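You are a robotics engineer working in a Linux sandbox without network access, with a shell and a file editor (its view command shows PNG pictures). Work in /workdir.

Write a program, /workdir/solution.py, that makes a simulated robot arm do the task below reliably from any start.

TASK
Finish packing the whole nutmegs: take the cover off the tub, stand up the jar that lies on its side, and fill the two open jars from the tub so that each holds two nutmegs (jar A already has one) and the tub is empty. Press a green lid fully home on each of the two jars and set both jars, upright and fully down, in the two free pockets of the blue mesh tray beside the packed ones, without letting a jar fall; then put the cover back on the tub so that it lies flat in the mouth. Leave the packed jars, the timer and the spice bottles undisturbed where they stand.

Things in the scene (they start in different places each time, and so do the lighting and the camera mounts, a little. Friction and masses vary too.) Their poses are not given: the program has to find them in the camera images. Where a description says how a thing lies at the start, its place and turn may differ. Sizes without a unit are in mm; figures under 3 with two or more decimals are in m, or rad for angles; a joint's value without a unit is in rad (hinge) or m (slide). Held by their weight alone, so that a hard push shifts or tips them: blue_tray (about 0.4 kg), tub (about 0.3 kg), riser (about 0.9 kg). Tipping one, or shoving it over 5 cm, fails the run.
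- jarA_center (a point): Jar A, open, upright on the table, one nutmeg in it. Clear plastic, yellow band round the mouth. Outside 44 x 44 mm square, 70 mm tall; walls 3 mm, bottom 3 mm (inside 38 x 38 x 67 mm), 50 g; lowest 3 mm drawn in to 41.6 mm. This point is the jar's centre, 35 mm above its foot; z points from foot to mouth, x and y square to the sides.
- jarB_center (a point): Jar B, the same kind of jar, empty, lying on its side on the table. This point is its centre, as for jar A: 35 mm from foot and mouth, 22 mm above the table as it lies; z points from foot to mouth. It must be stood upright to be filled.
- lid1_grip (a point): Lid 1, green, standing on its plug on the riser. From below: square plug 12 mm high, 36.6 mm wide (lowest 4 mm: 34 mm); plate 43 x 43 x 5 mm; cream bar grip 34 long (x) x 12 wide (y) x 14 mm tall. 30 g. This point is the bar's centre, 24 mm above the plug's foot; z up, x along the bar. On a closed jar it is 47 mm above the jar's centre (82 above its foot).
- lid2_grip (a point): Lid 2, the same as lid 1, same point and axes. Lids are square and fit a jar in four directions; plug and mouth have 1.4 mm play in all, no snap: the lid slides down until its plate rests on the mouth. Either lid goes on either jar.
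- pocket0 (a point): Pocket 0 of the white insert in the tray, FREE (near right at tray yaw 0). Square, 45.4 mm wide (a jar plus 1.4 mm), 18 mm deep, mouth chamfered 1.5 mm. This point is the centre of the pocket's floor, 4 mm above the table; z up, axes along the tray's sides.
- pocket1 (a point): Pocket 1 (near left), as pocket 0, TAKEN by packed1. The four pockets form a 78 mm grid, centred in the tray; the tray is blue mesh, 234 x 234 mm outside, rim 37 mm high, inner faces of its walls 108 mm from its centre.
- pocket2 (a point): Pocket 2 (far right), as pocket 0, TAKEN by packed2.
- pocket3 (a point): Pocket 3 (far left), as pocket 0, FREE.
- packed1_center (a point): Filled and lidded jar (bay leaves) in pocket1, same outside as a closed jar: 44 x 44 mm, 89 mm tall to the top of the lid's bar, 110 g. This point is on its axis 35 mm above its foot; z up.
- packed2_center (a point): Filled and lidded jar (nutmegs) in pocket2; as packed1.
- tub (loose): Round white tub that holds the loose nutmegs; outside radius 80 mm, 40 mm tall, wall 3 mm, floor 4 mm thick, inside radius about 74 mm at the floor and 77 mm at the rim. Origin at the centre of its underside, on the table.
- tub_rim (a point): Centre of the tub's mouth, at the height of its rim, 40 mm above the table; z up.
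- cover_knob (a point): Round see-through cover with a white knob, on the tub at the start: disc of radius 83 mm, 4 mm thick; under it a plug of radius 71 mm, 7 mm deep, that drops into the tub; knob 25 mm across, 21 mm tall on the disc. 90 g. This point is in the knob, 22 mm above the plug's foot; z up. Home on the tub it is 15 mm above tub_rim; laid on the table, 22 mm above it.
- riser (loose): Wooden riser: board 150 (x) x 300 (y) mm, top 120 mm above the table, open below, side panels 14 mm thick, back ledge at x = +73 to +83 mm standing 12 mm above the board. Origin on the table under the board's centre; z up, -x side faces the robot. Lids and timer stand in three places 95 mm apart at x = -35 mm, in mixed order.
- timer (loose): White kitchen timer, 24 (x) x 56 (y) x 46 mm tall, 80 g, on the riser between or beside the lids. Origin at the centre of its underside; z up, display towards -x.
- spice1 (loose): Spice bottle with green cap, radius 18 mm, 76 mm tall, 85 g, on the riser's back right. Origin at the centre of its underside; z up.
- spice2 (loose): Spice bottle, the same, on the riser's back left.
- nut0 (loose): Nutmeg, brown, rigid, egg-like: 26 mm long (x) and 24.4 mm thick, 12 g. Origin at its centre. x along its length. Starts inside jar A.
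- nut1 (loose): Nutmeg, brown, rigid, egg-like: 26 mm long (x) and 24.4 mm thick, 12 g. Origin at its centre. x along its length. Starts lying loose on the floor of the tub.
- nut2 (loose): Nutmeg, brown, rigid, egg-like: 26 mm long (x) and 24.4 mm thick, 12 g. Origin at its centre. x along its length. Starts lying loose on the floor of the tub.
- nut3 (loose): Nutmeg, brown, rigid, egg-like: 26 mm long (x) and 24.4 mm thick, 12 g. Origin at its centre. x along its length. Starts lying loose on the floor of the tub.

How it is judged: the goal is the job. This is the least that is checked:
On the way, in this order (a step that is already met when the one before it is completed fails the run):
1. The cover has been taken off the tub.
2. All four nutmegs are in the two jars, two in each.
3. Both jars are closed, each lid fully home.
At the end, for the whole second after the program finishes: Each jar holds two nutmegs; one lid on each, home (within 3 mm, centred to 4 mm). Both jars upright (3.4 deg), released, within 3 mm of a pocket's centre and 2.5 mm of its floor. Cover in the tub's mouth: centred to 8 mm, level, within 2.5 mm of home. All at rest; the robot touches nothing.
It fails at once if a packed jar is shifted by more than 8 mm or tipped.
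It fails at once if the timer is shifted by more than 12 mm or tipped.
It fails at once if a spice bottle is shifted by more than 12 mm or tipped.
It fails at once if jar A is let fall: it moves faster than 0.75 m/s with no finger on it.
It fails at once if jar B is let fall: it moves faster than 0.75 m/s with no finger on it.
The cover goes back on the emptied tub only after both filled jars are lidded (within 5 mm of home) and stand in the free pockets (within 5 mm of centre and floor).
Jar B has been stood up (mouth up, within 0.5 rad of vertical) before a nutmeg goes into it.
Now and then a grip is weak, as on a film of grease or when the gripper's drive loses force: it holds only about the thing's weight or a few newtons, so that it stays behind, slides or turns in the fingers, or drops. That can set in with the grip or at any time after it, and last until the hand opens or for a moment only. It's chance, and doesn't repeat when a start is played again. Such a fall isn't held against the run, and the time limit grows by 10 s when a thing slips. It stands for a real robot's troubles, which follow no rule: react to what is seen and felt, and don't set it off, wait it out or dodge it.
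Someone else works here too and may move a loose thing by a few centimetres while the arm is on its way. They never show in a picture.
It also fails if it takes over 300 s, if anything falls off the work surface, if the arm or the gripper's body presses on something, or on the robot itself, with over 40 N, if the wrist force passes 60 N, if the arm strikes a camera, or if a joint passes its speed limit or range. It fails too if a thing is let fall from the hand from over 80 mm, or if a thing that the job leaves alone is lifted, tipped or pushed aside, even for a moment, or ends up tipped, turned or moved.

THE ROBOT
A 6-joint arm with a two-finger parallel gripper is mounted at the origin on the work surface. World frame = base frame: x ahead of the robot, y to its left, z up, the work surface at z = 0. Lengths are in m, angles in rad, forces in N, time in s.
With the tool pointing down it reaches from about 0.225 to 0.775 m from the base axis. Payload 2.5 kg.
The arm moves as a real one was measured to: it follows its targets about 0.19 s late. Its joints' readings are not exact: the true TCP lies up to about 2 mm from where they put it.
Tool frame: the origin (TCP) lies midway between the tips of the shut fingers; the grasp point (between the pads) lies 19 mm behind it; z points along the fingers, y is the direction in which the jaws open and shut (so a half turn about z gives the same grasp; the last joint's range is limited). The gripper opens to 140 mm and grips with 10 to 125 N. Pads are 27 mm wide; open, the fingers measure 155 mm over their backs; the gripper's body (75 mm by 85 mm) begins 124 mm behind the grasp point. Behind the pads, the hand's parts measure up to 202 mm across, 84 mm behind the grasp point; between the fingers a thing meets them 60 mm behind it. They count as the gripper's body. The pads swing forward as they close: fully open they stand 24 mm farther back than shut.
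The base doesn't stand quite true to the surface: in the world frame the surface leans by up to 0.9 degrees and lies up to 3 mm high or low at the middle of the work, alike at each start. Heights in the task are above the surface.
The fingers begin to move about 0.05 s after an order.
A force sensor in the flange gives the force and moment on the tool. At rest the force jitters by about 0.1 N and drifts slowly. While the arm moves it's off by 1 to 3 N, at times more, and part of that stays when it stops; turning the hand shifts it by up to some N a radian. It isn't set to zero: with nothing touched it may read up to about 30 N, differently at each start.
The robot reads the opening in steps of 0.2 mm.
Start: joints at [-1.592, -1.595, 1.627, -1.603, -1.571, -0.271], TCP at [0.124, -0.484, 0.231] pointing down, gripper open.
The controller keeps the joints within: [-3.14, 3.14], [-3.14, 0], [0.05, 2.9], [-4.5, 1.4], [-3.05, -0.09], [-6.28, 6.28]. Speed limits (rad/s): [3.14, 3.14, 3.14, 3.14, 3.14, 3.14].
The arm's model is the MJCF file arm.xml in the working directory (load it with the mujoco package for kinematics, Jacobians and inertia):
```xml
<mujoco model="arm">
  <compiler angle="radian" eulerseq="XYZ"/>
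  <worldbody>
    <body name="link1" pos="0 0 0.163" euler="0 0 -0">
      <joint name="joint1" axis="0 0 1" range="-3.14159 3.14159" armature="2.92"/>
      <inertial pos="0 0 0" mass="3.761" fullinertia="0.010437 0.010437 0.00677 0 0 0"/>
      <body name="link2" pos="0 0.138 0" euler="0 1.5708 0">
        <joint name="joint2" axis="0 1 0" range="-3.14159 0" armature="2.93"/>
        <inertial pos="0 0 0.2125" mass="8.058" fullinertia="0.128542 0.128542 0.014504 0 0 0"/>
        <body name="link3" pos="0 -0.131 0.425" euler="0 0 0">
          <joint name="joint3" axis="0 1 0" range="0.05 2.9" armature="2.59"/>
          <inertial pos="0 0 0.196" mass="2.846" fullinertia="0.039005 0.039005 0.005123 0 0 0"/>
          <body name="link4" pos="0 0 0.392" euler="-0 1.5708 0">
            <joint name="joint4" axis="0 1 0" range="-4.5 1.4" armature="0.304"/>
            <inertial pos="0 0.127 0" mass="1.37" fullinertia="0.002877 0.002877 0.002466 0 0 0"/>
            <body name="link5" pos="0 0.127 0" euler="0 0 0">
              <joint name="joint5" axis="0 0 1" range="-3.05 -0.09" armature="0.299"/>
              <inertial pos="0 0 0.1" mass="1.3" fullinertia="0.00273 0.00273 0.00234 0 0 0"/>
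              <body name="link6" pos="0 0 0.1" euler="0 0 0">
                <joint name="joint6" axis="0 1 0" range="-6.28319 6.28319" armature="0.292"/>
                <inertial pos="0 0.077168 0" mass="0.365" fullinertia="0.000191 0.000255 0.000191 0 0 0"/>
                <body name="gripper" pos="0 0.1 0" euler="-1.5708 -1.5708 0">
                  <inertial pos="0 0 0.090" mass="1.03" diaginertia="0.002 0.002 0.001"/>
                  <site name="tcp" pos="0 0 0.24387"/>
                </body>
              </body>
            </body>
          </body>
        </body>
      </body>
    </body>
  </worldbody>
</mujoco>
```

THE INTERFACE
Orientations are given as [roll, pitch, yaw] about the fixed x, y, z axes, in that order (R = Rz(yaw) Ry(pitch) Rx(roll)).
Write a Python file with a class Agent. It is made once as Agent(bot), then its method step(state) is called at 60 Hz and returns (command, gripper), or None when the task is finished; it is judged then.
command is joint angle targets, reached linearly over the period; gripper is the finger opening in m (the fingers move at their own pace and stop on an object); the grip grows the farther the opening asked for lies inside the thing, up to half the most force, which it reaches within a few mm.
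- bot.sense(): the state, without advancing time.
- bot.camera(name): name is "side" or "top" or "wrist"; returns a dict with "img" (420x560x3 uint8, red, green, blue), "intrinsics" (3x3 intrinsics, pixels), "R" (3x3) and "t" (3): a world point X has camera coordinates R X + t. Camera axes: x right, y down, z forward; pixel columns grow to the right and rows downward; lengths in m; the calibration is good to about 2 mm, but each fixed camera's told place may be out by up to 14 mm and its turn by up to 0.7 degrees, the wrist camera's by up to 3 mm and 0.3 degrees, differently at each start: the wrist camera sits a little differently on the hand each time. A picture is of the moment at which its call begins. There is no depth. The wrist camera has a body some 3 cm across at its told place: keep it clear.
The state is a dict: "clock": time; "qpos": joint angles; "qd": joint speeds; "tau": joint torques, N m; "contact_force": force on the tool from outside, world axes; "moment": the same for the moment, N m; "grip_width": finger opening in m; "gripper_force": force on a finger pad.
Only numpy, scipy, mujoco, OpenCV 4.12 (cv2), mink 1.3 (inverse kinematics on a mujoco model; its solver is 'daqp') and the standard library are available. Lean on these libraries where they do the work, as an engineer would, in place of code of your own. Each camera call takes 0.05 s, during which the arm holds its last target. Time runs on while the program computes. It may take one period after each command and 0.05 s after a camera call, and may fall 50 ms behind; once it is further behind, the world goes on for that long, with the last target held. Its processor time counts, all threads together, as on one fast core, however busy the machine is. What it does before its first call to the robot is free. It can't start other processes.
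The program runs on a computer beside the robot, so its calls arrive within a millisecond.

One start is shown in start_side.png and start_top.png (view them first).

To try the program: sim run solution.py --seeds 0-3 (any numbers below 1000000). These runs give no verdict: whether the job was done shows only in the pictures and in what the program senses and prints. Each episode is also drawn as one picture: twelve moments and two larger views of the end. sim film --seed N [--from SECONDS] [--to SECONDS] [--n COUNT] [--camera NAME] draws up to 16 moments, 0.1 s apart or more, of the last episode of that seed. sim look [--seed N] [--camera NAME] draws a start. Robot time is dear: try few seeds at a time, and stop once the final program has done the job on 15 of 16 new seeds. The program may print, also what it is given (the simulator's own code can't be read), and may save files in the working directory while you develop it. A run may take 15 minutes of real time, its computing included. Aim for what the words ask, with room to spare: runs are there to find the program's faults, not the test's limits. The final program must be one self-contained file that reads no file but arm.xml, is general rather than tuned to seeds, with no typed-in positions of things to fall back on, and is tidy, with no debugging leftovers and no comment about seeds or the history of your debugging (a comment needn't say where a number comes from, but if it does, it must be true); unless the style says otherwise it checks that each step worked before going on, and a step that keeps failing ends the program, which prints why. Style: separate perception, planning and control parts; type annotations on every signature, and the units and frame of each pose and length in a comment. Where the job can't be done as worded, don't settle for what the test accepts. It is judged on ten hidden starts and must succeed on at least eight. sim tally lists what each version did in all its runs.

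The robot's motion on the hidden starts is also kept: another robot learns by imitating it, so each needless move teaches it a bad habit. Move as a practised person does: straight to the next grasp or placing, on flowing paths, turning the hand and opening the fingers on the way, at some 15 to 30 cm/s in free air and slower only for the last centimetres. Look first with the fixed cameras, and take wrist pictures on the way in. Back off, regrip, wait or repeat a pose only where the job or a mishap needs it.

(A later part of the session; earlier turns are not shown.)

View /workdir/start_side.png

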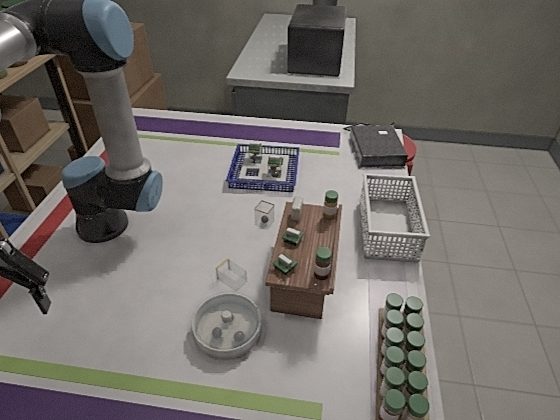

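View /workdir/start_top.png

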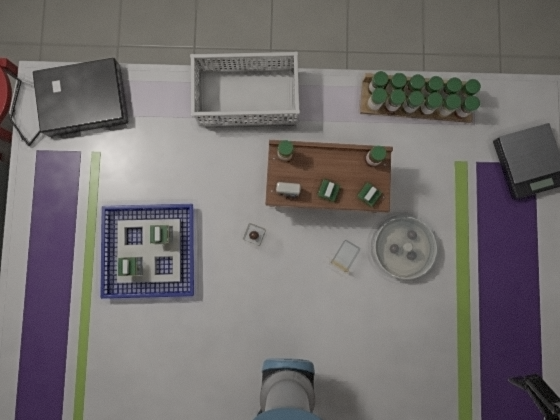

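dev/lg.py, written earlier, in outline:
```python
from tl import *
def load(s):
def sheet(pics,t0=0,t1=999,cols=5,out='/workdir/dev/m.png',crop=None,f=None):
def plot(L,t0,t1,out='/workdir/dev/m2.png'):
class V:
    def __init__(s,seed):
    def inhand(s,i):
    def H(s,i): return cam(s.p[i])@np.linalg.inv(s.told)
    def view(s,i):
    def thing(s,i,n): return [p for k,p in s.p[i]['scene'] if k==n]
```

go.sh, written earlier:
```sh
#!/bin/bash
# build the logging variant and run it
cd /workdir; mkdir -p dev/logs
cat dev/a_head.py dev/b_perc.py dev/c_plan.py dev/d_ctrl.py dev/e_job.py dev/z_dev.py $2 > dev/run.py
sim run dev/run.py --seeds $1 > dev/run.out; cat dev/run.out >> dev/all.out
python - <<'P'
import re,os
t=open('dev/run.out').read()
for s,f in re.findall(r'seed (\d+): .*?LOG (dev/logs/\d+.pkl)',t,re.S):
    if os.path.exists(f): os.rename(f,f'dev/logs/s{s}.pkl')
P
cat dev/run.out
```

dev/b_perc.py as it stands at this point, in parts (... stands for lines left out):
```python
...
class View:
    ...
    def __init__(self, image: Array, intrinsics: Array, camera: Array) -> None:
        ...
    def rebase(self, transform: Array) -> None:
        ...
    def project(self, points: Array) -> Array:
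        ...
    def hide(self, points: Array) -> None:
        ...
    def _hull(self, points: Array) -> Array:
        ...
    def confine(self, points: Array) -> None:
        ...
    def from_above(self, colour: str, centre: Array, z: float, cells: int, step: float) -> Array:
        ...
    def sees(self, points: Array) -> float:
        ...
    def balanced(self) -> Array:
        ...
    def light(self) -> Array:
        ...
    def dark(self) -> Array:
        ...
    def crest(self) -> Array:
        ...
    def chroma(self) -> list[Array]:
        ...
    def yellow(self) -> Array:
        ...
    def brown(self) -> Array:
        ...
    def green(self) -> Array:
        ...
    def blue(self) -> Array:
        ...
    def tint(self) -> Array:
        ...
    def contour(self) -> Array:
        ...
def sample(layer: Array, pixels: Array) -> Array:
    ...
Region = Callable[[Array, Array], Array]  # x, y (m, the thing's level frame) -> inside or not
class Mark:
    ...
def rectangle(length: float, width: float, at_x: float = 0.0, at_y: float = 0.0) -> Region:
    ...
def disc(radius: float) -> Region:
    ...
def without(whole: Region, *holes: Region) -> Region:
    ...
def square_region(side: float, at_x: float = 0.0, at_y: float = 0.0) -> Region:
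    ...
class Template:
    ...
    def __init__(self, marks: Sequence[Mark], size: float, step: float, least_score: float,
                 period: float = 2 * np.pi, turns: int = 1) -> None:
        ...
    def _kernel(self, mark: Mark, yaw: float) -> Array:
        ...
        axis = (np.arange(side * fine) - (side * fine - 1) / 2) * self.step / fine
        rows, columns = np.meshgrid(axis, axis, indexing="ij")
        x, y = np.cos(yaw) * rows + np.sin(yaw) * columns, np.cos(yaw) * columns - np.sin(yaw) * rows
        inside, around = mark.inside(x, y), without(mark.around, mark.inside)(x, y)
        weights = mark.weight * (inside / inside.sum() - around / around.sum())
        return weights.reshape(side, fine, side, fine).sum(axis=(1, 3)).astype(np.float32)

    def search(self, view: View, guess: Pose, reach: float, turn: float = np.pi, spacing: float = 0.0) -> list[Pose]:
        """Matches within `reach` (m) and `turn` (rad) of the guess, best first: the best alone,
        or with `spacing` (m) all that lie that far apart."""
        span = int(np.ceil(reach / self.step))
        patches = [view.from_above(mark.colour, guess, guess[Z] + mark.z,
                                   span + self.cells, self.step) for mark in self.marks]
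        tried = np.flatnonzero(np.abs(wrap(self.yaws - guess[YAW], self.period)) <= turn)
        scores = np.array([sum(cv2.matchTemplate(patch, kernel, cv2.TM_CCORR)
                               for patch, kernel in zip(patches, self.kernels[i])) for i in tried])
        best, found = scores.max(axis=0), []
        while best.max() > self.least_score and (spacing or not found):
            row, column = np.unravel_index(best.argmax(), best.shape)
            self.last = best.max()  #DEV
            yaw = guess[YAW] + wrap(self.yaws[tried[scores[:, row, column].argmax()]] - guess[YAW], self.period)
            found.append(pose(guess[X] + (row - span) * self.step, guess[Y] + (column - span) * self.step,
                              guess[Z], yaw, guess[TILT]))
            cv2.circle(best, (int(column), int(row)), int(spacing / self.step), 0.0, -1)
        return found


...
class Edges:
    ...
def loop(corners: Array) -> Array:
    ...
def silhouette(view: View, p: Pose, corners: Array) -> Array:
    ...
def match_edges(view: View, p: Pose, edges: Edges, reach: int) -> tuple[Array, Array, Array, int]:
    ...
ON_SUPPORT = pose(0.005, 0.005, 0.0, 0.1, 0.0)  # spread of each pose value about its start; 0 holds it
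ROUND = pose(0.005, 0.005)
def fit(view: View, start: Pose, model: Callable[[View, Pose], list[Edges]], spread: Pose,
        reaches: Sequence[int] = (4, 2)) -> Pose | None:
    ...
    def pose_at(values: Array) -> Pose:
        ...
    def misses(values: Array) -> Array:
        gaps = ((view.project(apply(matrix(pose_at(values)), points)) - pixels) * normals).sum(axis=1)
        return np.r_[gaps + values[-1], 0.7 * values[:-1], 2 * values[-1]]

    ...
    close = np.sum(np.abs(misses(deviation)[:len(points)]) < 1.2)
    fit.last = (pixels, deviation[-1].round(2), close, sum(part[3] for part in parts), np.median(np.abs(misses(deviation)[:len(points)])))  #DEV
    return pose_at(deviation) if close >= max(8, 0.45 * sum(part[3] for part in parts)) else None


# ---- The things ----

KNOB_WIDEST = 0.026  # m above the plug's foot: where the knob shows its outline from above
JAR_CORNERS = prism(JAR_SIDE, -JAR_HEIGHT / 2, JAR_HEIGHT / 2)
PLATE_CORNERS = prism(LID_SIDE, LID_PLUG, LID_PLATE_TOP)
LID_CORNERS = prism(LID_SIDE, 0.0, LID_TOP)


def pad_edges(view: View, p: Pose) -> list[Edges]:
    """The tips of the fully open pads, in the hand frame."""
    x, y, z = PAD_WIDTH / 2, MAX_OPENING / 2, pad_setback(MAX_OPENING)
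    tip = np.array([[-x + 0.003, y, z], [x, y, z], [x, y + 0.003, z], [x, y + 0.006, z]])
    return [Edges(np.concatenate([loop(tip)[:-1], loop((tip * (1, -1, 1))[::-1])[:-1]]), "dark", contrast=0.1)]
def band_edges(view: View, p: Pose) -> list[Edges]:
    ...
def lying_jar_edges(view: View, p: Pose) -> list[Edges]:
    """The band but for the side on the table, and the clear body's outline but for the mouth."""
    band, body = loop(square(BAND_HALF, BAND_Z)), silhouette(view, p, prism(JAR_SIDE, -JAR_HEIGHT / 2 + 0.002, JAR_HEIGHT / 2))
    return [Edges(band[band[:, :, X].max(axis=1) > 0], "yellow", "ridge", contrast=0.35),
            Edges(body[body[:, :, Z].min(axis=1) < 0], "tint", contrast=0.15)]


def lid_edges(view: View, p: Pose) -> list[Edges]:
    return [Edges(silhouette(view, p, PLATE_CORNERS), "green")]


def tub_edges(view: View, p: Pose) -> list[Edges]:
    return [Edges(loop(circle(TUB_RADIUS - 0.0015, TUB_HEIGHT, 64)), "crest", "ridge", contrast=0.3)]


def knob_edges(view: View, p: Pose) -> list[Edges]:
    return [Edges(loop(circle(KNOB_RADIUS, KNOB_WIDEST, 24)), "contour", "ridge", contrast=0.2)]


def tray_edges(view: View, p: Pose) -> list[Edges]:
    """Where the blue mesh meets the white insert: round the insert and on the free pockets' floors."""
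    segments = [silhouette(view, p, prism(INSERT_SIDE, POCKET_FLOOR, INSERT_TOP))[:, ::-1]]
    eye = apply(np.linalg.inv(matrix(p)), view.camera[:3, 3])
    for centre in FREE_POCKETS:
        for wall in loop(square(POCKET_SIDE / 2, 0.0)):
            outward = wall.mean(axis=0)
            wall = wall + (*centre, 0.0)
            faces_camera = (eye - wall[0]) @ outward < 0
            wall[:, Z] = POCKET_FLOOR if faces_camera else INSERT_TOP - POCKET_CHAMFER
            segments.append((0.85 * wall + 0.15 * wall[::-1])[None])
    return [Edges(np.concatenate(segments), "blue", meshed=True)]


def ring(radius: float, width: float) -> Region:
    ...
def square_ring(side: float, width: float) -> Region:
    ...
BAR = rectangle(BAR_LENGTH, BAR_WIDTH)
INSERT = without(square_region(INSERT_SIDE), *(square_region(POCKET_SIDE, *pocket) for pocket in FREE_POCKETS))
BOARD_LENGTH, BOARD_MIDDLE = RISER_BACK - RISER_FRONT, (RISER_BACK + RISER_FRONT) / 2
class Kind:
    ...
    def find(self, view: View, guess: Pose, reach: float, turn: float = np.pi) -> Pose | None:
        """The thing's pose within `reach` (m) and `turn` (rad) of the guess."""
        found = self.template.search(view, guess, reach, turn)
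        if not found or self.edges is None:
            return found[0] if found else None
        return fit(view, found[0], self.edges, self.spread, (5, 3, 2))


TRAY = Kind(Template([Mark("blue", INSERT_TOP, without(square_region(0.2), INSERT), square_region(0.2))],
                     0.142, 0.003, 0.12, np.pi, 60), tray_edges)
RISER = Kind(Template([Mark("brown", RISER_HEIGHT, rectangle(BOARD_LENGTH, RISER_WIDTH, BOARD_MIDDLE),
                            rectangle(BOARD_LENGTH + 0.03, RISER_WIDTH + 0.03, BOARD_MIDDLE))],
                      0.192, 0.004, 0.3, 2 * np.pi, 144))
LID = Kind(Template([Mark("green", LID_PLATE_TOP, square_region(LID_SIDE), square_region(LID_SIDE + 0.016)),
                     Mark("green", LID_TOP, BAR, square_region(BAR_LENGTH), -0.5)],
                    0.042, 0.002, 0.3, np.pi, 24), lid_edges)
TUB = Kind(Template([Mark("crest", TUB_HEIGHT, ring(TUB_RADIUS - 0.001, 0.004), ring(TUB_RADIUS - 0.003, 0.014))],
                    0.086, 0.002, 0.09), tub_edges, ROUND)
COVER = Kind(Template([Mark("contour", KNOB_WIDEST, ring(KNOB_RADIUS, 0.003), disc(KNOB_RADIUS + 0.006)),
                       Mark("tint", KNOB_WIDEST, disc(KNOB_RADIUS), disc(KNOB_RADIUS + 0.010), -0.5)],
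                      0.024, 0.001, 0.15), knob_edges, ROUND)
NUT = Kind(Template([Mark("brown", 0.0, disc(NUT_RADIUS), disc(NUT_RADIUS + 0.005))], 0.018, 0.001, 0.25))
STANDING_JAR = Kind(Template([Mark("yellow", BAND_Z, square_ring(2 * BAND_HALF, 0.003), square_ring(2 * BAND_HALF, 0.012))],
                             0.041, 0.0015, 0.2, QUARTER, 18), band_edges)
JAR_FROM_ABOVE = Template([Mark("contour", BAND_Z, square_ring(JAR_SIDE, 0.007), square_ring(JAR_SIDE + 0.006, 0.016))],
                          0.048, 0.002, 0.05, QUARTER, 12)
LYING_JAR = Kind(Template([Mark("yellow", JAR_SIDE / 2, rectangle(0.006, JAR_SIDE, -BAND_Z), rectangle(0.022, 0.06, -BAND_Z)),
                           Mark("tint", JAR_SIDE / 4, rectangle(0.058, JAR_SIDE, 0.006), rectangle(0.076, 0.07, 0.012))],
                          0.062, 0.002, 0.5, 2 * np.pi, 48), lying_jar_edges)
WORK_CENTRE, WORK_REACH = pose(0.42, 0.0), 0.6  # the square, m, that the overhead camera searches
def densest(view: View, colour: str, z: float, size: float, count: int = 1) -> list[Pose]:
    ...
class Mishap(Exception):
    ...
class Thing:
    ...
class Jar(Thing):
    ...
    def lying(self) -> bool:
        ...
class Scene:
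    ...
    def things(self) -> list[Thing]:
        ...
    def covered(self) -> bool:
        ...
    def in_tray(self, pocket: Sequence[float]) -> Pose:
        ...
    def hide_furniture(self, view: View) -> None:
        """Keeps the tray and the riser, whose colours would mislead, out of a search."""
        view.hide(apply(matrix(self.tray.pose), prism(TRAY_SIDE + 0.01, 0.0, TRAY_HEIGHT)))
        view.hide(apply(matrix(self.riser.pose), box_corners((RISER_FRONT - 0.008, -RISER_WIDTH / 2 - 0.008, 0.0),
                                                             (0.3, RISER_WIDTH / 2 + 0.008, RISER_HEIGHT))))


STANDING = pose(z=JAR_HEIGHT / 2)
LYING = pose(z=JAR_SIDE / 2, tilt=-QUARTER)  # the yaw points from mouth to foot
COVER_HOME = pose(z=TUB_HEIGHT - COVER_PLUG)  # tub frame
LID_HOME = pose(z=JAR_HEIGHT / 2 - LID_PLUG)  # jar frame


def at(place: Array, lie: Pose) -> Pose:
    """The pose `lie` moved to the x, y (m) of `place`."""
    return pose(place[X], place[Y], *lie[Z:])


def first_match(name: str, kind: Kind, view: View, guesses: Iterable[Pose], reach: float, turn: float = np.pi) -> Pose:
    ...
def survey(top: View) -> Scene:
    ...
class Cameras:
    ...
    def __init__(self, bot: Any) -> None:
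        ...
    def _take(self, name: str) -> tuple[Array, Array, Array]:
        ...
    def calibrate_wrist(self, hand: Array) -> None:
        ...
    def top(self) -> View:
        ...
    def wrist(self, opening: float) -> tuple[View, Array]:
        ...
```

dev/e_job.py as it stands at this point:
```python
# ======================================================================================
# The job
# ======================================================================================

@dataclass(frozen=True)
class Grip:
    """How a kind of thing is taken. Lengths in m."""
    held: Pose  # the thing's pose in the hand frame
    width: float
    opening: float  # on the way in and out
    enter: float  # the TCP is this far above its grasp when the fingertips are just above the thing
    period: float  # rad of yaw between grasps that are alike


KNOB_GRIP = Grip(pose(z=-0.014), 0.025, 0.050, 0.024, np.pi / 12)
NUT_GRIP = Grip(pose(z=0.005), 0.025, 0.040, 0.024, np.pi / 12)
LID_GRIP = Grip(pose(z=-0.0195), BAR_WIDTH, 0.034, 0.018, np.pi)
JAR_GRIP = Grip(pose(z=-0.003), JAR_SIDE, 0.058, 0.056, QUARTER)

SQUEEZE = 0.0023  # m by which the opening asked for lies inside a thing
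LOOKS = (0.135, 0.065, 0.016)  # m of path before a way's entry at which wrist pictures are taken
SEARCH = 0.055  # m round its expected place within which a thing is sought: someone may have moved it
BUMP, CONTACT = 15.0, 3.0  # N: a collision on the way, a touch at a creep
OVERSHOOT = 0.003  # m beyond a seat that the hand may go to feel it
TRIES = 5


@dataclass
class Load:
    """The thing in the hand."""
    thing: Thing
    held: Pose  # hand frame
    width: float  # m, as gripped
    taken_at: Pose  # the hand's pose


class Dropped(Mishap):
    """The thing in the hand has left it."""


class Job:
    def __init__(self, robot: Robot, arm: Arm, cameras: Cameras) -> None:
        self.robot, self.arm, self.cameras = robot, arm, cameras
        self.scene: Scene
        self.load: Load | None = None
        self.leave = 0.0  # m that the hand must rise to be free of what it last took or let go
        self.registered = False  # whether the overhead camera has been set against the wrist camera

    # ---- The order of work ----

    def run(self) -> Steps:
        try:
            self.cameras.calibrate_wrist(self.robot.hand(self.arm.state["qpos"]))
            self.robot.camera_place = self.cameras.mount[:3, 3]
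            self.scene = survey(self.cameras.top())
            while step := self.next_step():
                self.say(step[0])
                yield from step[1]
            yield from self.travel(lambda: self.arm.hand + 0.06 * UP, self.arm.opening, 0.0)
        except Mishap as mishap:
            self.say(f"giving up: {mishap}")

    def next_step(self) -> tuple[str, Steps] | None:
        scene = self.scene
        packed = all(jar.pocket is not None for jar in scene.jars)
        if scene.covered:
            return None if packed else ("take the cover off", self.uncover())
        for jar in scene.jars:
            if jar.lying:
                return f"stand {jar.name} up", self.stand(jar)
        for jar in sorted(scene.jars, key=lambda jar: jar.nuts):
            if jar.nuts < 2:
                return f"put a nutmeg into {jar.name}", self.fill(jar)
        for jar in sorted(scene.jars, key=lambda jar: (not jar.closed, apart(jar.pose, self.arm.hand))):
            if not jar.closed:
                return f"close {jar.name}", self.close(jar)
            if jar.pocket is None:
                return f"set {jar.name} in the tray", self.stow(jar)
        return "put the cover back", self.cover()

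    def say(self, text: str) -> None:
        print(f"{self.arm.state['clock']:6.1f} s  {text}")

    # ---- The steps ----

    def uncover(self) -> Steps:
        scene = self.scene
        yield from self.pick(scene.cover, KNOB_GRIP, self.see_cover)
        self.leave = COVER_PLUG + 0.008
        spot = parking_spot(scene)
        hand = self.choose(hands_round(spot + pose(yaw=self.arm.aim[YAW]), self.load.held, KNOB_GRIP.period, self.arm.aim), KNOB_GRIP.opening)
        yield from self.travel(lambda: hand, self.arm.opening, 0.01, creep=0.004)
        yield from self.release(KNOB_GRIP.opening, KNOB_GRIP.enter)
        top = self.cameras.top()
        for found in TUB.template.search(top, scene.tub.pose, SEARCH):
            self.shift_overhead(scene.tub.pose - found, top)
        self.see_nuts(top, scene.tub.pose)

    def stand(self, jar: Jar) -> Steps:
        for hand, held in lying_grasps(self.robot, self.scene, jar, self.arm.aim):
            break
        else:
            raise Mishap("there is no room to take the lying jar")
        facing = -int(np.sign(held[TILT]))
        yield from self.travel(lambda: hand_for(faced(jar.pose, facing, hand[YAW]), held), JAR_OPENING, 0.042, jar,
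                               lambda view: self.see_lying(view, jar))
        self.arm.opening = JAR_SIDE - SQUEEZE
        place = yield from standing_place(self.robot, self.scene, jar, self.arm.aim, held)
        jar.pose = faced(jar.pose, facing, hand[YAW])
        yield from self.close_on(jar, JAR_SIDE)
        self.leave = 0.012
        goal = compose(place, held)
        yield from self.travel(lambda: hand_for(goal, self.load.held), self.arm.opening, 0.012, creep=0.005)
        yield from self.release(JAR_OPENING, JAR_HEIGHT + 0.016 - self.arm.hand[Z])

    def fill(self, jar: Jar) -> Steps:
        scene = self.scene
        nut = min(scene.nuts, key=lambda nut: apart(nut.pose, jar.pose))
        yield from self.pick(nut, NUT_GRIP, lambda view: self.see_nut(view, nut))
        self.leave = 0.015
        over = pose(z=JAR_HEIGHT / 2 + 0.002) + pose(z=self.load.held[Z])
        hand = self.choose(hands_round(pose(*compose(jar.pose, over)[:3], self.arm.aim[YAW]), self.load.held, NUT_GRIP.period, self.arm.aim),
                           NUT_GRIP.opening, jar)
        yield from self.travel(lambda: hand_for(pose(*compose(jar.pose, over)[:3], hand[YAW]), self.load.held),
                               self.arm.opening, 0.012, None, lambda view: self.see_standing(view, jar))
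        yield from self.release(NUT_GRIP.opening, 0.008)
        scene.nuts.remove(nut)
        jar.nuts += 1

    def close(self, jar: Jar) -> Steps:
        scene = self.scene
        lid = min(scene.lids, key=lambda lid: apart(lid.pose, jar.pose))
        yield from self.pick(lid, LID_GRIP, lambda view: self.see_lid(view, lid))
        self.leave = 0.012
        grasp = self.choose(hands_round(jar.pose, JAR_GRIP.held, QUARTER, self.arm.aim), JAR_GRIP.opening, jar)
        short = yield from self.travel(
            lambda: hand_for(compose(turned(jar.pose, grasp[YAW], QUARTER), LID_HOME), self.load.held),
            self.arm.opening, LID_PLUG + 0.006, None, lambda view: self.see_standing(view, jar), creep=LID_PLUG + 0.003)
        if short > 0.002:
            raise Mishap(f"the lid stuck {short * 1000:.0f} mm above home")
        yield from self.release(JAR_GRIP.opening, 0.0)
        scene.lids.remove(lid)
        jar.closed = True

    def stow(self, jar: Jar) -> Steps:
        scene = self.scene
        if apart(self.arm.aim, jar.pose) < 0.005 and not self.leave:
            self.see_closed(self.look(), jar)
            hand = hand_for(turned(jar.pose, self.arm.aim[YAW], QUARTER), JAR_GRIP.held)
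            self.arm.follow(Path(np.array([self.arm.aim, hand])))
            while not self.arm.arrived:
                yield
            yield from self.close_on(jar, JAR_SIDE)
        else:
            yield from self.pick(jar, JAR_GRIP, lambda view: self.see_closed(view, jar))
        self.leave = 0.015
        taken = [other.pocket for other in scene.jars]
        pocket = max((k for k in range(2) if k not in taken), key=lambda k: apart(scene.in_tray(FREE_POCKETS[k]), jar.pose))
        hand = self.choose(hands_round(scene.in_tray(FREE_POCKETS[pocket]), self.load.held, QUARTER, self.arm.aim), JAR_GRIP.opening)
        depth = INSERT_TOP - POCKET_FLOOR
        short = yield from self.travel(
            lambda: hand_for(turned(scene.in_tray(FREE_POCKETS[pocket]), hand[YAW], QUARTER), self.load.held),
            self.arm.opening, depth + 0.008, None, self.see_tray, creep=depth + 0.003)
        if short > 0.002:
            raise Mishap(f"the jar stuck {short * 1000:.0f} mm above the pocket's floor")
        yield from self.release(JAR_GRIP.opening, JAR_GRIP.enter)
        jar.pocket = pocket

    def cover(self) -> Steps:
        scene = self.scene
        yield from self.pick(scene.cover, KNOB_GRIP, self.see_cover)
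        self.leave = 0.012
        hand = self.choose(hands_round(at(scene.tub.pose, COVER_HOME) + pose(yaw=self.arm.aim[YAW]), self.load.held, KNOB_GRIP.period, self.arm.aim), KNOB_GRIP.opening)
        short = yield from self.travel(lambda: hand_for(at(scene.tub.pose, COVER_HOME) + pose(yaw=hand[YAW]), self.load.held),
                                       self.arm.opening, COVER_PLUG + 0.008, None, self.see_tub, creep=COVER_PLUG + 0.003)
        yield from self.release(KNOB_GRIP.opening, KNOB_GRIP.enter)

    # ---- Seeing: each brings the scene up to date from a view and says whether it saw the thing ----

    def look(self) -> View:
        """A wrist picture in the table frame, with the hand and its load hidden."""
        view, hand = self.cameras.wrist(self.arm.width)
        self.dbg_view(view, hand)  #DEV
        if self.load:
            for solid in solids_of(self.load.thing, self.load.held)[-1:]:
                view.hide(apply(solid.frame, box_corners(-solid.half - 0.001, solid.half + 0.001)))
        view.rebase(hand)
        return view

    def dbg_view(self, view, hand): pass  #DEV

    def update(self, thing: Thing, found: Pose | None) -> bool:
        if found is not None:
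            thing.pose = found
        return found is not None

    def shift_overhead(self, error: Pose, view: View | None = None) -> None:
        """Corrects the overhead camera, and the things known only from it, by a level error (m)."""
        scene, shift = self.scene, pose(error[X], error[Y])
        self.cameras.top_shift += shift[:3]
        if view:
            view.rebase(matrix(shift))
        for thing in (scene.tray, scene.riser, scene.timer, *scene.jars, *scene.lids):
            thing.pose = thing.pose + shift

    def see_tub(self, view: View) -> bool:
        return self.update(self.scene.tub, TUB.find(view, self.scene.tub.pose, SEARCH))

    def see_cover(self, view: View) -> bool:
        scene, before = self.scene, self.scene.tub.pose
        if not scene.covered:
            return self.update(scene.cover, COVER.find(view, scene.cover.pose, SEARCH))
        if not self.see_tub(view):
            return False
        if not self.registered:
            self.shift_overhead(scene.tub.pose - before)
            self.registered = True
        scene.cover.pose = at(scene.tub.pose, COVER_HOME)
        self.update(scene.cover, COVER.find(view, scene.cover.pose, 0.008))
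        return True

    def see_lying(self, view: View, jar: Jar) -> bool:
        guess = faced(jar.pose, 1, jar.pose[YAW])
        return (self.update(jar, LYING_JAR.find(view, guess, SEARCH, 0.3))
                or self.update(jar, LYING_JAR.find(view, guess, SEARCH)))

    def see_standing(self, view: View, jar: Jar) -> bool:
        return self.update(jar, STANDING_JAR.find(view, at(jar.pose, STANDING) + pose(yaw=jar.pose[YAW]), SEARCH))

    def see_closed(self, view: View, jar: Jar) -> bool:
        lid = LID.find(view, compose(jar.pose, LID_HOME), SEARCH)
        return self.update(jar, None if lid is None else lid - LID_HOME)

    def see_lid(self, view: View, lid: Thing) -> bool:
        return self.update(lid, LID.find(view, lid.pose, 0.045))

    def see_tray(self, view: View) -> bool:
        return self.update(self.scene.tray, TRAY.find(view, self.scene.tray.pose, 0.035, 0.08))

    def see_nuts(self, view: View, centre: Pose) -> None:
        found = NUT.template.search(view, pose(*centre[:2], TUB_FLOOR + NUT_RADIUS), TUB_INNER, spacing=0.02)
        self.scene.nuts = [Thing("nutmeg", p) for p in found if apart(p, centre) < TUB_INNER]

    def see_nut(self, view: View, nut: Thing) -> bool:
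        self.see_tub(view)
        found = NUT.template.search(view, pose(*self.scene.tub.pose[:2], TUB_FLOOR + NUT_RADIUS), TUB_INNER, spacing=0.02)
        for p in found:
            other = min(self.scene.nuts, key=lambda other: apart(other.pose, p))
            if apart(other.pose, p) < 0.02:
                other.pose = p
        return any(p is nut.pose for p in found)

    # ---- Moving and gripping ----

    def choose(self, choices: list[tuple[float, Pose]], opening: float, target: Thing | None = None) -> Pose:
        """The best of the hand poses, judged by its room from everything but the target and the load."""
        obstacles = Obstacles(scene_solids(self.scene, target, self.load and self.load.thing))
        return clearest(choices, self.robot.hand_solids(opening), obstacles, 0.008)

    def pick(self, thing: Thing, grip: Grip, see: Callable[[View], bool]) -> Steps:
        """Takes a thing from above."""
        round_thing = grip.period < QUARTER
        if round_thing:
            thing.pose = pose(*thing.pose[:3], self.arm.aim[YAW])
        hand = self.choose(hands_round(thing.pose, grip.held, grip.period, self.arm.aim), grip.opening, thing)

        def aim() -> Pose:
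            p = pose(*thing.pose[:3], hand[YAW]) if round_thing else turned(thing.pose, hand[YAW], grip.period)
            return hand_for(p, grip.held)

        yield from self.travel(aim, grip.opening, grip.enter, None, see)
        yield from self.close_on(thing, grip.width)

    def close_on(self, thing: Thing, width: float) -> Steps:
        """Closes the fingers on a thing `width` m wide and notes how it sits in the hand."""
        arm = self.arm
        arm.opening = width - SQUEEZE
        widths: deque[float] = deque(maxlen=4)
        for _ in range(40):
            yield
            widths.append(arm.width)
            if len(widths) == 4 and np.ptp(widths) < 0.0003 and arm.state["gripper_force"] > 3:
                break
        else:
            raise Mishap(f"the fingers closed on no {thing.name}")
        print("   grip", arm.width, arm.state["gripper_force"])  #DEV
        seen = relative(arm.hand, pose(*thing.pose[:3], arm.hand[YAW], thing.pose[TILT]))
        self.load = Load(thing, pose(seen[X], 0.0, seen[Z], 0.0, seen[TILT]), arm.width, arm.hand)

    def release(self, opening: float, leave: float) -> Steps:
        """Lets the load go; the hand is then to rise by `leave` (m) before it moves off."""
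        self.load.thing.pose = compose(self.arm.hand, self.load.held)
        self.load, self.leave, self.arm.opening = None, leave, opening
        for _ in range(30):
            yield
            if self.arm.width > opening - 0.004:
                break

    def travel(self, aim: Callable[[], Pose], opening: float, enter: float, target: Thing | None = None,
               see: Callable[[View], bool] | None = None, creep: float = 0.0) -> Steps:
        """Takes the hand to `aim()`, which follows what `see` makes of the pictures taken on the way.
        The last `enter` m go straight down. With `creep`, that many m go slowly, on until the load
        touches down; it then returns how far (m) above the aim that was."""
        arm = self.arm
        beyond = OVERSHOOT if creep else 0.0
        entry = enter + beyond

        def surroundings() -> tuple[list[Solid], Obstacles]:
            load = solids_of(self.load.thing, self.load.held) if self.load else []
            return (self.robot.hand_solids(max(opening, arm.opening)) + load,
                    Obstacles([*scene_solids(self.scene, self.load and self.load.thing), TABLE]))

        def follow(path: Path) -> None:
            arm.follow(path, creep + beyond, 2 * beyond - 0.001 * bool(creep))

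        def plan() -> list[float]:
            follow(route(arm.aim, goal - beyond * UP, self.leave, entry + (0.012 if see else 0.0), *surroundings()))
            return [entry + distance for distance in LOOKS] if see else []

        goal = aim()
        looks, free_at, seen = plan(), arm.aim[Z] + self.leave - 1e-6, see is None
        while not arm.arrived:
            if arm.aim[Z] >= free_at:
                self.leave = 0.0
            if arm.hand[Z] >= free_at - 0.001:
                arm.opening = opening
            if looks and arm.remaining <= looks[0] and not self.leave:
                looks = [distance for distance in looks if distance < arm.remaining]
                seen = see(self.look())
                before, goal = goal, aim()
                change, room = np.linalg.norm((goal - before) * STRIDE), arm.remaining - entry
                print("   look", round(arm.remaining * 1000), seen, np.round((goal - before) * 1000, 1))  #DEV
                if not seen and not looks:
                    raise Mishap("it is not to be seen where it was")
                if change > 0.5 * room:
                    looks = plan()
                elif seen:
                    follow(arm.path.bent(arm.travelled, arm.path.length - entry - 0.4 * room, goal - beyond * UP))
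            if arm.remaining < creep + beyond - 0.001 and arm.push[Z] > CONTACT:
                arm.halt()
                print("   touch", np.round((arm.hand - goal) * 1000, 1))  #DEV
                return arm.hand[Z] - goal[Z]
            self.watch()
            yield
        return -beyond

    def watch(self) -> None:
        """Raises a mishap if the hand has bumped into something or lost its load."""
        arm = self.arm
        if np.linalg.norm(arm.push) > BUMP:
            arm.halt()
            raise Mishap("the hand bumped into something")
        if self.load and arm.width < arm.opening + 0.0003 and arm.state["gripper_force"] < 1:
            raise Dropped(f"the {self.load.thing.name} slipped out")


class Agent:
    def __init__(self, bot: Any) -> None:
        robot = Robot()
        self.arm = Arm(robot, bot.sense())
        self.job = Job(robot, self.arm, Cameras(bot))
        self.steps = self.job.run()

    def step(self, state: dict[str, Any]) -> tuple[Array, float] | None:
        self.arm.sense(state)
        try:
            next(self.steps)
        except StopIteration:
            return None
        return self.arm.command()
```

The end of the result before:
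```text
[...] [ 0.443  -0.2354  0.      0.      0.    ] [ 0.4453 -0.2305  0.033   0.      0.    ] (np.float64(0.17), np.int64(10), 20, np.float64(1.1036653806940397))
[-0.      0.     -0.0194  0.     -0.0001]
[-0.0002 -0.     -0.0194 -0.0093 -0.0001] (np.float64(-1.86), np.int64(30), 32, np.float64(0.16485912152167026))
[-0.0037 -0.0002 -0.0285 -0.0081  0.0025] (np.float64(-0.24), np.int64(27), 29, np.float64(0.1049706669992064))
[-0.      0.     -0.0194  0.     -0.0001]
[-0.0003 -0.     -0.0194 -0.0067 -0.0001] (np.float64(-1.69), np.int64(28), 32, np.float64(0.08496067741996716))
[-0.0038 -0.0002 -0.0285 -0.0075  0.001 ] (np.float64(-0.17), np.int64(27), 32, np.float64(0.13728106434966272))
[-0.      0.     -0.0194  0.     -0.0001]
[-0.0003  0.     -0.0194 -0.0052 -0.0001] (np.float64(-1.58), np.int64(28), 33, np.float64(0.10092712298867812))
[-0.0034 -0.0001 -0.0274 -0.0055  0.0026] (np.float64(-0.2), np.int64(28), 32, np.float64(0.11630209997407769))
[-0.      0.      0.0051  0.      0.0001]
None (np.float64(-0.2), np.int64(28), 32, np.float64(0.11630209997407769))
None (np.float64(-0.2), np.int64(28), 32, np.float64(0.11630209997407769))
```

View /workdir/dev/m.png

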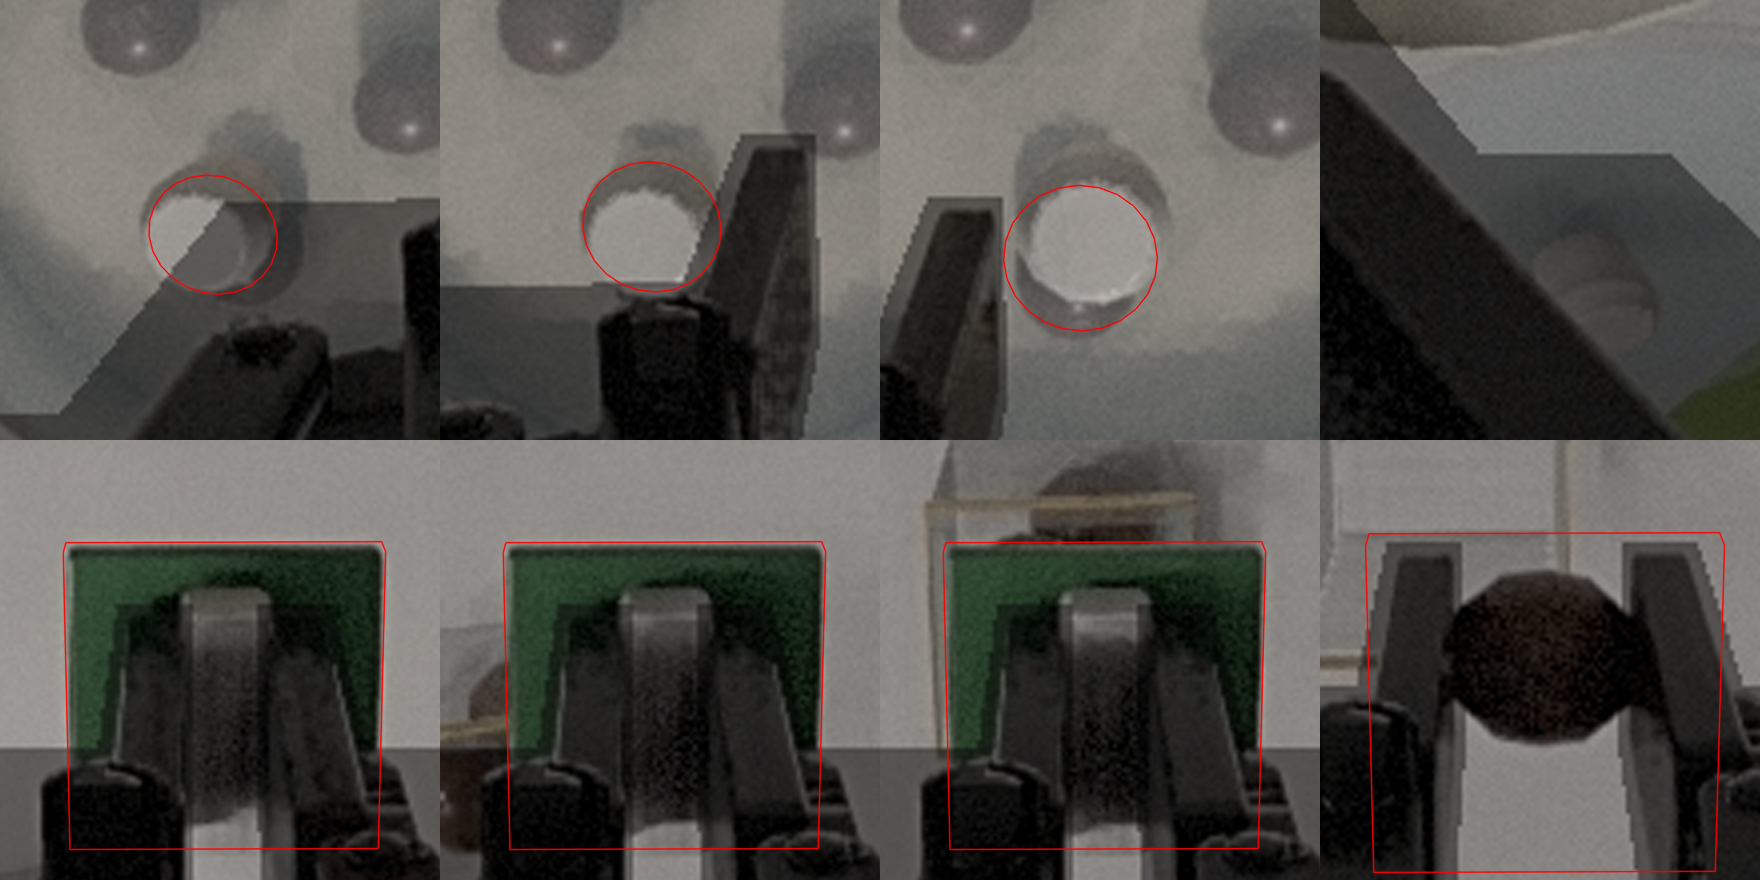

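```bash
cd /workdir/dev; python - <<'E'
s=open('b_perc.py').read()
def R(a,b):
    global s
    assert a in s,a
    s=s.replace(a,b)
R("KNOB_WIDEST = 0.026  # m above the plug's foot: where the knob shows its outline from above\n","KNOB_TOP_RADIUS = 0.0107  # m; the knob narrows upwards\n")
R('''    return [Edges(loop(circle(KNOB_RADIUS, KNOB_WIDEST, 24)), "contour", "ridge", contrast=0.2)]''',
'''    knob = np.vstack([circle(KNOB_RADIUS, COVER_DISC_TOP, 20), circle(KNOB_TOP_RADIUS, COVER_TOP, 20)])
    return [Edges(silhouette(view, p, knob), "tint_gap", contrast=0.1)]''')
R('''[Mark("contour", KNOB_WIDEST, ring(KNOB_RADIUS, 0.003), disc(KNOB_RADIUS + 0.006)),
                       Mark("tint", KNOB_WIDEST, disc(KNOB_RADIUS), disc(KNOB_RADIUS + 0.010), -0.5)],
                      0.024, 0.001, 0.15), knob_edges, ROUND)''','''[Mark("contour", COVER_TOP, ring(KNOB_TOP_RADIUS, 0.003), disc(KNOB_RADIUS + 0.003)),
                       Mark("tint", 0.022, disc(KNOB_RADIUS), disc(KNOB_RADIUS + 0.010), -1.0)],
                      0.024, 0.001, 0.25))''')
a=s.index('def knob_edges'); b=s.index('def tray_edges'); s=s[:a]+s[b:]
R('Mark("green", LID_TOP, BAR, square_region(BAR_LENGTH), -0.5)','Mark("light", LID_TOP, BAR, square_region(BAR_LENGTH), 0.7)')
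R('2 * values[-1]]','values[-1]]')
R('''    def search(self, view: View, guess: Pose, reach: float, turn: float = np.pi, spacing: float = 0.0) -> list[Pose]:''',
'''    def search(self, view: View, guess: Pose, reach: float, turn: float = np.pi, spacing: float = 0.0,
               share: float = 1.0) -> list[Pose]:''')
R('''or with `spacing` (m) all that lie that far apart."""''','''or with `spacing` (m) all that lie that far apart. Only a `share` of the thing need show."""''')
R('best.max() > self.least_score and','best.max() > share * self.least_score and')
R('''        found = self.template.search(view, guess, reach, turn)
        if not found or self.edges is None:
            return found[0] if found else None
        return fit(view, found[0], self.edges, self.spread, (5, 3, 2))
''','''        for within, turning, share in ((reach, min(turn, 0.25), 1.0), (reach, turn, 1.0), (0.004, 0.1, 0.3)):
            if share < 1 and self.edges is None:
                break
            for rough in self.template.search(view, guess, within, turning, share=share):
                if self.edges is None:
                    return rough
                start = guess if apart(rough, guess) < 0.002 and abs(rough[YAW] - guess[YAW]) < 0.06 else rough
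                if (found := fit(view, start, self.edges, self.spread, (5, 3, 2))) is not None:
                    return found
        return None
''')
R('''tried = np.flatnonzero(np.abs(wrap(self.yaws - guess[YAW], self.period)) <= turn)''','''tried = np.flatnonzero(np.abs(wrap(self.yaws - guess[YAW], self.period)) <= max(turn, self.period / len(self.yaws) / 2))''')
R('''def lid_edges(''','''def held_jar_edges(view: View, p: Pose) -> list[Edges]:
    return [*band_edges(view, p), lying_jar_edges(view, p)[1]]


def closed_jar_edges(view: View, p: Pose) -> list[Edges]:
    return [Edges(silhouette(view, p, PLATE_CORNERS + LID_HOME[:3]), "green")]


def lid_edges(''')
R('''STANDING = pose(z=JAR_HEIGHT / 2)
LYING = pose(z=JAR_SIDE / 2, tilt=-QUARTER)  # the yaw points from mouth to foot
COVER_HOME = pose(z=TUB_HEIGHT - COVER_PLUG)  # tub frame
LID_HOME = pose(z=JAR_HEIGHT / 2 - LID_PLUG)  # jar frame


''','')
R('KNOB_TOP_RADIUS = 0.0107','''STANDING = pose(z=JAR_HEIGHT / 2)
LYING = pose(z=JAR_SIDE / 2, tilt=-QUARTER)  # the yaw points from mouth to foot
COVER_HOME = pose(z=TUB_HEIGHT - COVER_PLUG)  # tub frame
LID_HOME = pose(z=JAR_HEIGHT / 2 - LID_PLUG)  # jar frame

KNOB_TOP_RADIUS = 0.0107''')
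R('LID_CORNERS = prism(LID_SIDE, 0.0, LID_TOP)\n','')
open('b_perc.py','w').write(s)

s=open('e_job.py').read()
R('LOOKS = (0.135, 0.065, 0.016)','LOOKS = (0.115, 0.028)')
R('''                seen = see(self.look())''','''                seen = see(self.look())
                if not seen and looks and to_go - 0.035 > looks[0] + 0.015:
                    looks.insert(0, to_go - 0.035)''')
R('''            if looks and arm.remaining <= looks[0] and not self.leave:
                looks = [distance for distance in looks if distance < arm.remaining]''','''            to_go = arm.remaining + np.linalg.norm((arm.aim - arm.hand) * STRIDE)
            if looks and to_go <= looks[0] and not self.leave:
                looks = [distance for distance in looks if distance < to_go]''')
R('creep: float = 0.0) -> Steps:\n        """Takes the hand','creep: float = 0.0, straight: float = 0.014) -> Steps:\n        """Takes the hand')
R('entry + (0.012 if see else 0.0)','entry + (straight if see else 0.0)')
R('return [entry + distance for distance in LOOKS] if see else []','return [entry + distance for distance in ((0.10, straight, 0.028) if straight > .03 else LOOKS)] if see else []')
R('creep=LID_PLUG + 0.003)','creep=LID_PLUG + 0.003, straight=0.06)')
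R('if change > 0.5 * room:','if change > 0.003 + 0.5 * room:')
R('arm.path.length - entry - 0.4 * room','max(arm.path.length - entry - 0.4 * room, arm.travelled + 0.004)')
R('''        self.update(scene.cover, COVER.find(view, scene.cover.pose, 0.008))\n''','')
R('self.arm.opening, 0.012, creep=0.005)','self.arm.opening, 0.012, None, lambda view: True, creep=0.005)')
open('e_job.py','w').write(s)
E
./go.sh 0; python -c "
from lg import *
p,L=load(0); sheet(p,22,99,6,crop=(100,60,480,380)); plot(L,22,99)"
```

View /workdir/dev/m.png

View /workdir/dev/m2.png

```text
seed 0: ran (23.0 s, 0.15 s of it while the program computed)
  peaks (forces smoothed over 0.04 s; joint_speed as a share of its limit): {'wrist_N': 7.16, 'joint_speed': 0.47}
  printed:
    LOG dev/logs/77701903.pkl
       0.0 s  take the cover off
       look 98 True [-7.4 -3.6  0.   0.   0. ]
       look 28 True [0.5 0.3 0.  0.  0. ]
       grip 0.02345 20.28548240661621
       touch [-0.   0.1  0.1 -0.   0.3]
       4.9 s  stand jar B up
       look 119 True [-5.   1.8  0.  33.1  0. ]
       look 40 True [-1.5 -1.1  0.  15.2  0. ]
       look 69 True [0.1 0.2 0.  4.2 0. ]
       look 65 True [ 0.   0.1  0.  -2.1  0. ]
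       grip 0.04305 35.52203714847565
       look 91 True [0. 0. 0. 0. 0.]
       look 24 True [0. 0. 0. 0. 0.]
       touch [-0.   0.   0.3  0.   0.1]
      11.0 s  put a nutmeg into jar B
       look 98 True [-1.2  1.4  0.   0.   0. ]
       look 28 True [-0.3 -0.6  0.   0.   0. ]
       grip 0.023799999999999998 27.239476638021642
       look 90 True [-0.5 -0.3 -0.3  0.   0. ]
       look 20 True [0.2 0.2 0.  0.  0. ]
      15.6 s  put a nutmeg into jar A
       look 98 True [ 0.4 -0.   0.   0.   0. ]
       look 26 True [-0.5 -0.9  0.   0.   0. ]
       grip 0.02415 36.64512403905974
       look 87 True [-1.6 -1.3  0.   0.   0. ]
       look 20 True [-0.   0.2  0.   0.   0. ]
      19.6 s  put a nutmeg into jar B
       look 98 True [1.2 0.9 0.  0.  0. ]
       look 28 True [-0.8 -0.6  0.   0.   0. ]
       grip 0.02415 37.65641033365682
      21.7 s  giving up: the nutmeg slipped out
seed 0 drawn, picture: /workdir/pics/film_35_0.png
1 run
Traceback (most recent call last):
  File "<string>", line 3, in <module>
    p,L=load(0); sheet(p,22,99,6,crop=(100,60,480,380)); plot(L,22,99)
                 ~~~~~^^^^^^^^^^^^^^^^^^^^^^^^^^^^^^^^^
  File "/workdir/dev/lg.py", line 16, in sheet
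    mont(ims,out,cols,f or 1900/cols/ims[0].shape[1])
                                     ~~~^^^
IndexError: list index out of range
```

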